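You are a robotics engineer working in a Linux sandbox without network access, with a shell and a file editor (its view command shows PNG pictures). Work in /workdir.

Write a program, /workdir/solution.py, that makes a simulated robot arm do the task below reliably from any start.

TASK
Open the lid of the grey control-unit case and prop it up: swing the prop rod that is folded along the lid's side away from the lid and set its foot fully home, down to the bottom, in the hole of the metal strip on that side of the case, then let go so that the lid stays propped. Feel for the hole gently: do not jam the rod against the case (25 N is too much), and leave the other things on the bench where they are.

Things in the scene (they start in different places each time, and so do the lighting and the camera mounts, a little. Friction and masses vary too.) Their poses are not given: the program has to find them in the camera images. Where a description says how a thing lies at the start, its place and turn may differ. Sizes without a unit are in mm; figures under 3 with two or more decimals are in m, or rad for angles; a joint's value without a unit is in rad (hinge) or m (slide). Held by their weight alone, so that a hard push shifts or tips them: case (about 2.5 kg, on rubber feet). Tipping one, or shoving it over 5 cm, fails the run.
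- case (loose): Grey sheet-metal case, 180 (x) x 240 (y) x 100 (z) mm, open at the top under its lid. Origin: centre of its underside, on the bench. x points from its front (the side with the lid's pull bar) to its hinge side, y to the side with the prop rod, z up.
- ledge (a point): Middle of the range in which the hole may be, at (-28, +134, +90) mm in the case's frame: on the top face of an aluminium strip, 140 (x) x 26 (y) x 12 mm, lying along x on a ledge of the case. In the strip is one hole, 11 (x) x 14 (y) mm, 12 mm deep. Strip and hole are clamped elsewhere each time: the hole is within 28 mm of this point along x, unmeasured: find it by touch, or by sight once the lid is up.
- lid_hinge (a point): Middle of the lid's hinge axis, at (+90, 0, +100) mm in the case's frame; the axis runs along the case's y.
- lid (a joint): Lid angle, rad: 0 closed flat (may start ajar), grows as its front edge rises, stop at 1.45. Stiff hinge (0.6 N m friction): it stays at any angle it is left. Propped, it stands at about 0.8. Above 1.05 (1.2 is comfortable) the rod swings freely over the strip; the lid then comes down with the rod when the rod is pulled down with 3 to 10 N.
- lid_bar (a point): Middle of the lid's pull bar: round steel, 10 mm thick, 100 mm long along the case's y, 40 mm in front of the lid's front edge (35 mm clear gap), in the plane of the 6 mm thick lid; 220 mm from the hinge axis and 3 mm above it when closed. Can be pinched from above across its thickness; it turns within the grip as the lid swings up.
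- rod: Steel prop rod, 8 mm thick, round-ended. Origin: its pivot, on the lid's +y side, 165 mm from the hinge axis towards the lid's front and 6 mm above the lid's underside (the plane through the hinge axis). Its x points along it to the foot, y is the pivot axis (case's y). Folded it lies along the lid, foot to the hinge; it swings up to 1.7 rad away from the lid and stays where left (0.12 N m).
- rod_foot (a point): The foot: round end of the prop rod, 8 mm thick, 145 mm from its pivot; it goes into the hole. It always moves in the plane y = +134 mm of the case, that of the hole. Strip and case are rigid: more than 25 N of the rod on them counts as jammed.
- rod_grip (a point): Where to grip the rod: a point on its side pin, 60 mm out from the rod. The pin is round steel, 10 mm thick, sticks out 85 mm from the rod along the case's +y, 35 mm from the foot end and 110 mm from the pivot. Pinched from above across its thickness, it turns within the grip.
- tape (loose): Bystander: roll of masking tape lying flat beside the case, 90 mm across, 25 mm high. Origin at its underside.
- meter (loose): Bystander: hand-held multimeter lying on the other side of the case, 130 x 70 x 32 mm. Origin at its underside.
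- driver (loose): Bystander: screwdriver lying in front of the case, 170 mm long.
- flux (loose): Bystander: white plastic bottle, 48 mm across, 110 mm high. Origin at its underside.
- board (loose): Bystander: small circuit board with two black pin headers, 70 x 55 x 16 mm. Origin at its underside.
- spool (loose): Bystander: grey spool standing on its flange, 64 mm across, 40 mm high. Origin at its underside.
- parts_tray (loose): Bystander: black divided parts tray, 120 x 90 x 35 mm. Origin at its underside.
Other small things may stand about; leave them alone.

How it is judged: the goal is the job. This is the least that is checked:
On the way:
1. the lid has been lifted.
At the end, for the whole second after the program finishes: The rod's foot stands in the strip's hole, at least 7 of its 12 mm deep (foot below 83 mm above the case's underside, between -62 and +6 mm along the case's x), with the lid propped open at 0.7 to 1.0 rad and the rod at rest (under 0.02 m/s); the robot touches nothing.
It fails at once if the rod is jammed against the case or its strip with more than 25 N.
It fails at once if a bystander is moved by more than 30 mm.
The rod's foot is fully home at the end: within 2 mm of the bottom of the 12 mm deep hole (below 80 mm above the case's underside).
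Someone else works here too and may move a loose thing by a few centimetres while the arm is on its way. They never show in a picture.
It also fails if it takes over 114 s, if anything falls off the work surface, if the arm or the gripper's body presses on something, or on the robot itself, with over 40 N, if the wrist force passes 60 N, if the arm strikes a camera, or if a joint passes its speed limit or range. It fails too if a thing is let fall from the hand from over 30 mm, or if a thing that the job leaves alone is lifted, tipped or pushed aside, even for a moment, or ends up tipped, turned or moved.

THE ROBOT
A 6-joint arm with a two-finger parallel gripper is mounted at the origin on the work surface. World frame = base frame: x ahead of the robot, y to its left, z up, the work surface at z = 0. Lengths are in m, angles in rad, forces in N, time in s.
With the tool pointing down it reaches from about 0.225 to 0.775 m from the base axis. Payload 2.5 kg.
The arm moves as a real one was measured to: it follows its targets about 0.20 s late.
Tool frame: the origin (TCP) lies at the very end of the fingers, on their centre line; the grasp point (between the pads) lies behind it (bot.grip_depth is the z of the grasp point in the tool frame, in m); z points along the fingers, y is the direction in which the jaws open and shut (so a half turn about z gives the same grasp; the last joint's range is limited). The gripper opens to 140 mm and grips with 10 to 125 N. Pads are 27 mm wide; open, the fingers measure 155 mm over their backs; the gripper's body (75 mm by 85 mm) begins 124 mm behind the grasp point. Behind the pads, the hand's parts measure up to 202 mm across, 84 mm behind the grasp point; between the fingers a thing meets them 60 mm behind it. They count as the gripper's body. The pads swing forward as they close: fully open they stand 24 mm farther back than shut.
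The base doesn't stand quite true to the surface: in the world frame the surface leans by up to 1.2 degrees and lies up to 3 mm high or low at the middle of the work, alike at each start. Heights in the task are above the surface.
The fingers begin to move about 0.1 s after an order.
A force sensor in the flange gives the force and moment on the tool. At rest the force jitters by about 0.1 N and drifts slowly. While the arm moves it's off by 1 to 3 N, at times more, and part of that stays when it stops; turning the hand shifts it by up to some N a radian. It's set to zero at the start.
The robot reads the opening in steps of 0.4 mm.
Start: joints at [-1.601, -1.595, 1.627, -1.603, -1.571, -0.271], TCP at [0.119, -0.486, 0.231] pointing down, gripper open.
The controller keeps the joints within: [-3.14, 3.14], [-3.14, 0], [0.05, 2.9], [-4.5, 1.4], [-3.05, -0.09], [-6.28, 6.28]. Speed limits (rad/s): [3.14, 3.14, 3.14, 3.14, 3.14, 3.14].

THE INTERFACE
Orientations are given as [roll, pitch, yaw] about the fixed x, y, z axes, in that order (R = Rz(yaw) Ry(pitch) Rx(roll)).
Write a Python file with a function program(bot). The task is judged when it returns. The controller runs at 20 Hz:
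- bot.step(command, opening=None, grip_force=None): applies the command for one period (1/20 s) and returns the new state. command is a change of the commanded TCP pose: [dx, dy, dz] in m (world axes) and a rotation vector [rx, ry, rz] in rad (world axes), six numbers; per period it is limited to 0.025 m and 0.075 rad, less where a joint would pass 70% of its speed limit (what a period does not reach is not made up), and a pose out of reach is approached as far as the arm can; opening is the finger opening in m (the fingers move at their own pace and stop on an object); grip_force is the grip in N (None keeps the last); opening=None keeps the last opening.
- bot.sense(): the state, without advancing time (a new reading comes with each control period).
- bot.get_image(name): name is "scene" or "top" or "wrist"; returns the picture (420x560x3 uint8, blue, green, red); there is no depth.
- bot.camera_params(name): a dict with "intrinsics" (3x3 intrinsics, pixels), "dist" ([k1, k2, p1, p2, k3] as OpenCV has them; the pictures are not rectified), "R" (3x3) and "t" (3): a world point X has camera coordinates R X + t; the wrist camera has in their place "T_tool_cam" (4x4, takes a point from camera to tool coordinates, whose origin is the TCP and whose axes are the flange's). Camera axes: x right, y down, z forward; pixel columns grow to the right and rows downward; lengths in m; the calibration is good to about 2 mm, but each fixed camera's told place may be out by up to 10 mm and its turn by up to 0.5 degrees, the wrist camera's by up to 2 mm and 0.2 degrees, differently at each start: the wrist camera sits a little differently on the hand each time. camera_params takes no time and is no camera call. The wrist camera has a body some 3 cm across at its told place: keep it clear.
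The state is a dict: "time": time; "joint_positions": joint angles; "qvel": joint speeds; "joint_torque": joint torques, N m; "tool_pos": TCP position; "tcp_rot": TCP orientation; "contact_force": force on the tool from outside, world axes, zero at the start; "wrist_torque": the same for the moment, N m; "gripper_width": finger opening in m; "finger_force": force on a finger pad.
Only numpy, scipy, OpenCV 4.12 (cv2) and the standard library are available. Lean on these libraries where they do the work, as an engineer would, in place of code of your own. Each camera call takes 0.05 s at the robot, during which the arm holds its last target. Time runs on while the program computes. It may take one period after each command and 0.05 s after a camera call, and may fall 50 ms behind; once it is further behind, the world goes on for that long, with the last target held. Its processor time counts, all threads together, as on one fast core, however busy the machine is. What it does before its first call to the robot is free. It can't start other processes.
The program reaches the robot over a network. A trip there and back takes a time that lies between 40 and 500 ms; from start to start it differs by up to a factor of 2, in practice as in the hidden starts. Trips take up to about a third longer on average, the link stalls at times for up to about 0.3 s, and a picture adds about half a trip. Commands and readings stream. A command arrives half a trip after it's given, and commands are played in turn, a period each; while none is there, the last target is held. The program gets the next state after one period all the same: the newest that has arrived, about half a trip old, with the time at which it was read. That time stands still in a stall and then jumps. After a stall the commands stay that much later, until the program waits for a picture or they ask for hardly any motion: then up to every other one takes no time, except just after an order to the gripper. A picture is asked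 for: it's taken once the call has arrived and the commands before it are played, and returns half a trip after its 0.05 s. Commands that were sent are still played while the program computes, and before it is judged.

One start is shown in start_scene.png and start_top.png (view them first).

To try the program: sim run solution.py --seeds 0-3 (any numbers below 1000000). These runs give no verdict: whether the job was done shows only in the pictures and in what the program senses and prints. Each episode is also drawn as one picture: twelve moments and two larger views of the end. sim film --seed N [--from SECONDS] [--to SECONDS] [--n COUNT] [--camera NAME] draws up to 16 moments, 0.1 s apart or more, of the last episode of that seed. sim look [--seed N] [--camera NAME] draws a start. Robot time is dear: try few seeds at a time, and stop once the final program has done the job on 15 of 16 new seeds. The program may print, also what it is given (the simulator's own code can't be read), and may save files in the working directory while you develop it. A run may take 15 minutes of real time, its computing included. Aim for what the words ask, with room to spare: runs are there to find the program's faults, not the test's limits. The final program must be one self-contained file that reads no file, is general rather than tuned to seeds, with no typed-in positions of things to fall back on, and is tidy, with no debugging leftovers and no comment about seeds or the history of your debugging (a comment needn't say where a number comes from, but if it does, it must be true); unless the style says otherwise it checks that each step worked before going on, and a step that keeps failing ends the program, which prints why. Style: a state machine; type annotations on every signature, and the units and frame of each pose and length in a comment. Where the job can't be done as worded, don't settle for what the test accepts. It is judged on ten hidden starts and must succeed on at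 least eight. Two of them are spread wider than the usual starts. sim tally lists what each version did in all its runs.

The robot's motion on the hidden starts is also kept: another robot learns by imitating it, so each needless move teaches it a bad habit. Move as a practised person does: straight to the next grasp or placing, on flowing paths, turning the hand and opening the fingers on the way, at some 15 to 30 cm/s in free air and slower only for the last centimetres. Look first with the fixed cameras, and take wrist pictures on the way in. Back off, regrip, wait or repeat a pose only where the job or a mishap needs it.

View /workdir/start_scene.png

View /workdir/start_top.png

```bash
cd /workdir; ls -la; sim --help; sim run --help; sim look --help; sim film --help; nproc; python3 -c "import cv2,scipy,sys;print(cv2.__version__,scipy.__version__,sys.version)"
```

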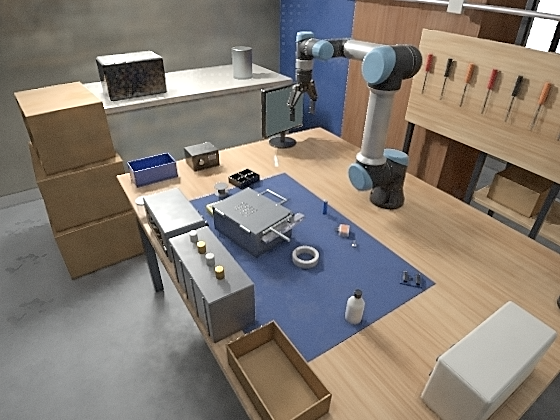

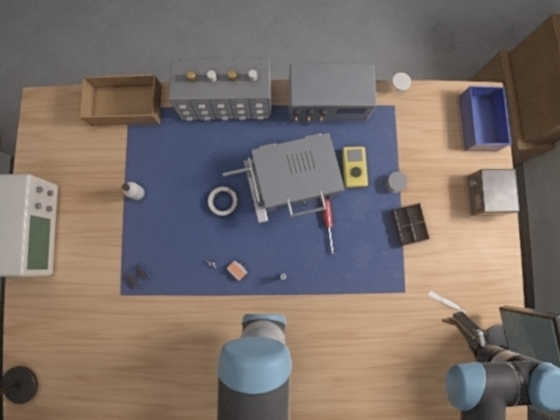

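```text
total 680
drwxr-xr-x  3 agent agent   4096 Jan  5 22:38 .
drwxr-xr-x 23 root  root    4096 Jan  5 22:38 ..
drwxr-xr-x  2 agent agent   4096 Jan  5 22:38 pics
-rw-r--r--  1 agent agent 390607 Jan  1  1970 start_scene.png
-rw-r--r--  1 agent agent 288620 Jan  1  1970 start_top.png
usage: sim [-h] {run,look,film,tally} ...

positional arguments:
  {run,look,film,tally}

options:
  -h, --help            show this help message and exit
usage: sim run [-h] [--seeds SEEDS] [--film] program

positional arguments:
  program

options:
  -h, --help     show this help message and exit
  --seeds SEEDS
  --film
usage: sim look [-h] [--seed SEED] [--camera CAMERA]

options:
  -h, --help       show this help message and exit
  --seed SEED
  --camera CAMERA
usage: sim film [-h] [--seed SEED] [--from START] [--to STOP] [--n N]
                [--camera CAMERA]

options:
  -h, --help       show this help message and exit
  --seed SEED
  --from START
  --to STOP
  --n N
  --camera CAMERA
4
4.12.0 1.16.1 3.13.15 (main, Aug  5 2026, 12:25:43) [GCC 15.3.0]
```

```bash
cd /workdir; mkdir -p d; cat > grab.py <<'E'
import numpy as np, cv2, pickle, time, os
def program(bot):
    s=bot.sense()
    o={'s':s}
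    for n in ('top','scene','wrist'):
        o[n]=bot.get_image(n); o[n+'_p']=bot.camera_params(n)
        print(n,bot.sense()['time'])
    k=int(o['top'].sum()%100000)
    print('key',k)
    pickle.dump(o,open(f'd/g{k}.pkl','wb'))
    np.set_printoptions(precision=4,suppress=True)
    print(s,bot.grip_depth)
    for n in ('top','scene','wrist'): print(o[n+'_p'])
E
time sim run grab.py --seeds 0-1; sim look --seed 2 --camera wrist; ls pics d
```

```text
seed 0: ran (2.51 s)
  peaks (forces smoothed over 0.04 s; joint_speed as a share of its limit): {'wrist_N': 0.02, 'joint_speed': 0.0}
  printed:
    top 0.2667
    scene 0.6917
    wrist 1.1
    key 99468
    {'time': 0.0, 'joint_positions': array([-1.6013, -1.5945,  1.6272, -1.6035, -1.5708, -0.2713]), 'qvel': array([ 0.0021, -0.0012, -0.0041, -0.0014, -0.003 ,  0.0001]), 'joint_torque': array([ -0.163 , -22.4846, -23.7129,  -2.6603,  -0.0188,   0.0066]), 'tool_pos': array([ 0.1192, -0.4856,  0.2312]), 'tcp_rot': array([ 3.1416,  0.    , -1.33  ]), 'contact_force': array([0., 0., 0.]), 'wrist_torque': array([-0.    , -0.0005,  0.0003]), 'finger_force': 0.0, 'gripper_width': 0.14004} -0.0188
    {'intrinsics': array([[393.0792,   0.    , 274.6092],
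           [  0.    , 393.0792, 207.1462],
           [  0.    ,   0.    ,   1.    ]]), 'dist': array([-0.1022,  0.    ,  0.    ,  0.    ,  0.    ]), 'R': array([[-0.0102, -0.9999,  0.0004],
           [-0.9848,  0.0099, -0.1732],
           [ 0.1732, -0.0022, -0.9849]]), 't': array([-0.0618,  0.5243,  1.154 ])}
    {'intrinsics': array([[362.3203,   0.    , 283.2899],
           [  0.    , 362.3203, 209.9964],
           [  0.    ,   0.    ,   1.    ]]), 'dist': array([-0.0684,  0.    ,  0.    ,  0.    ,  0.    ]), 'R': array([[-0.8244,  0.566 ,  0.006 ],
           [ 0.3245,  0.4813, -0.8143],
           [-0.4638, -0.6693, -0.5804]]), 't': array([ 0.4335, -0.0602,  1.5875])}
    {'intrinsics': array([[342.0155,   0.    , 282.0492],
           [  0.    , 342.0155, 207.481 ],
           [  0.    ,   0.    ,   1.    ]]), 'dist': array([-0.0041,  0.    ,  0.    ,  0.    ,  0.    ]), 'T_tool_cam': array([[ 0.0002, -0.9789, -0.2043,  0.0674],
           [ 1.    ,  0.0003, -0.0005,  0.0057],
           [ 0.0005, -0.2043,  0.9789, -0.2234],
           [ 0.    ,  0.    ,  0.    ,  1.    ]])}
seed 1: ran (2.63 s)
  peaks (forces smoothed over 0.04 s; joint_speed as a share of its limit): {'wrist_N': 0.03, 'joint_speed': 0.0}
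  printed:
    top 0.3083
    scene 0.775
    wrist 1.2167
    key 35613
    {'time': 0.0, 'joint_positions': array([-1.6013, -1.5945,  1.6272, -1.6035, -1.5708, -0.2713]), 'qvel': array([-0.0006,  0.0007, -0.0035,  0.    ,  0.0044,  0.0034]), 'joint_torque': array([ -0.1595, -22.506 , -23.7048,  -2.6579,  -0.0008,   0.0152]), 'tool_pos': array([ 0.1192, -0.4856,  0.2312]), 'tcp_rot': array([ 3.1416, -0.    , -1.33  ]), 'contact_force': array([0., 0., 0.]), 'wrist_torque': array([0.0054, 0.0036, 0.002 ]), 'finger_force': 0.0, 'gripper_width': 0.14004} -0.0188
    {'intrinsics': array([[393.0792,   0.    , 274.6092],
           [  0.    , 393.0792, 207.1462],
           [  0.    ,   0.    ,   1.    ]]), 'dist': array([-0.1022,  0.    ,  0.    ,  0.    ,  0.    ]), 'R': array([[-0.0197, -0.9998, -0.008 ],
           [-0.9831,  0.0208, -0.1818],
           [ 0.182 ,  0.0043, -0.9833]]), 't': array([-0.0366,  0.5158,  1.1712])}
    {'intrinsics': array([[362.3203,   0.    , 283.2899],
           [  0.    , 362.3203, 209.9964],
           [  0.    ,   0.    ,   1.    ]]), 'dist': array([-0.0684,  0.    ,  0.    ,  0.    ,  0.    ]), 'R': array([[-0.8161,  0.5779,  0.0015],
           [ 0.3305,  0.4689, -0.8191],
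           [-0.474 , -0.668 , -0.5737]]), 't': array([ 0.4339, -0.079 ,  1.5564])}
    {'intrinsics': array([[342.0155,   0.    , 282.0492],
           [  0.    , 342.0155, 207.481 ],
           [  0.    ,   0.    ,   1.    ]]), 'dist': array([-0.0041,  0.    ,  0.    ,  0.    ,  0.    ]), 'T_tool_cam': array([[ 0.0002, -0.9789, -0.2043,  0.0674],
           [ 1.    ,  0.0003, -0.0005,  0.0057],
           [ 0.0005, -0.2043,  0.9789, -0.2234],
           [ 0.    ,  0.    ,  0.    ,  1.    ]])}
2 run
picture: /workdir/pics/look_1.png
d:
g35613.pkl
g99468.pkl

pics:
look_1.png

real	0m4.318s
user	0m0.029s
sys	0m0.004s
```

```bash
cd /workdir; rm d/*; cat > grab.py <<'E'
import numpy as np, cv2, pickle, time, os
def program(bot):
    s=bot.sense()
    o={'s':s}
    for n in ('top','scene'):
        o[n]=bot.get_image(n); o[n+'_p']=bot.camera_params(n)
    k=len([f for f in os.listdir('d') if f[0]=='g'])
    print('key',k,bot.sense()['time'])
    pickle.dump(o,open(f'd/g{k}.pkl','wb'))
E
time sim run grab.py --seeds 0-23 | grep -E "key|seed"; ls d pics; sim tally
```

View /workdir/pics/look_1.png

```text
seed 0: ran (2.12 s)
    key 0 0.6917
seed 1: ran (2.19 s)
    key 1 0.775
seed 2: ran (2.0 s)
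    key 2 0.5917
seed 3: ran (2.06 s)
    key 3 0.6583
seed 4: ran (2.01 s)
    key 6 0.6333
seed 5: ran (2.17 s)
    key 4 0.7833
seed 6: ran (1.89 s)
    key 5 0.5167
seed 7: ran (2.04 s)
    key 7 0.6417
seed 8: ran (1.94 s)
    key 8 0.55
seed 9: ran (1.95 s)
    key 9 0.575
seed 10: ran (2.1 s)
    key 10 0.6917
seed 11: ran (2.22 s)
    key 11 0.7667
seed 12: ran (1.87 s)
    key 12 0.4417
seed 13: ran (1.9 s)
    key 13 0.5
seed 14: ran (2.03 s)
    key 14 0.5917
seed 15: ran (1.82 s)
    key 15 0.4417
seed 16: ran (2.19 s)
    key 16 0.7583
seed 17: ran (2.0 s)
    key 18 0.6083
seed 18: ran (1.87 s)
    key 17 0.4917
seed 19: ran (2.05 s)
    key 19 0.6583
seed 20: ran (1.94 s)
    key 21 0.5583
seed 21: ran (1.86 s)
    key 20 0.4917
seed 22: ran (1.86 s)
    key 22 0.4917
seed 23: ran (1.92 s)
    key 23 0.5333
d:
g0.pkl
g1.pkl
g10.pkl
g11.pkl
g12.pkl
g13.pkl
g14.pkl
g15.pkl
g16.pkl
g17.pkl
g18.pkl
g19.pkl
g2.pkl
g20.pkl
g21.pkl
g22.pkl
g23.pkl
g3.pkl
g4.pkl
g5.pkl
g6.pkl
g7.pkl
g8.pkl
g9.pkl

pics:
look_1.png
version 1, grab.py: 2 runs, on seeds 0-1; peak wrist force 0 N, highest fall 0 mm, largest shift of a thing to be left alone 0 mm
version 2, grab.py: 24 runs, on seeds 0-23; peak wrist force 0 N, highest fall 0 mm, largest shift of a thing to be left alone 0 mm
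The program as it stands hasn't run.

real	0m22.126s
user	0m0.023s
sys	0m0.015s
```

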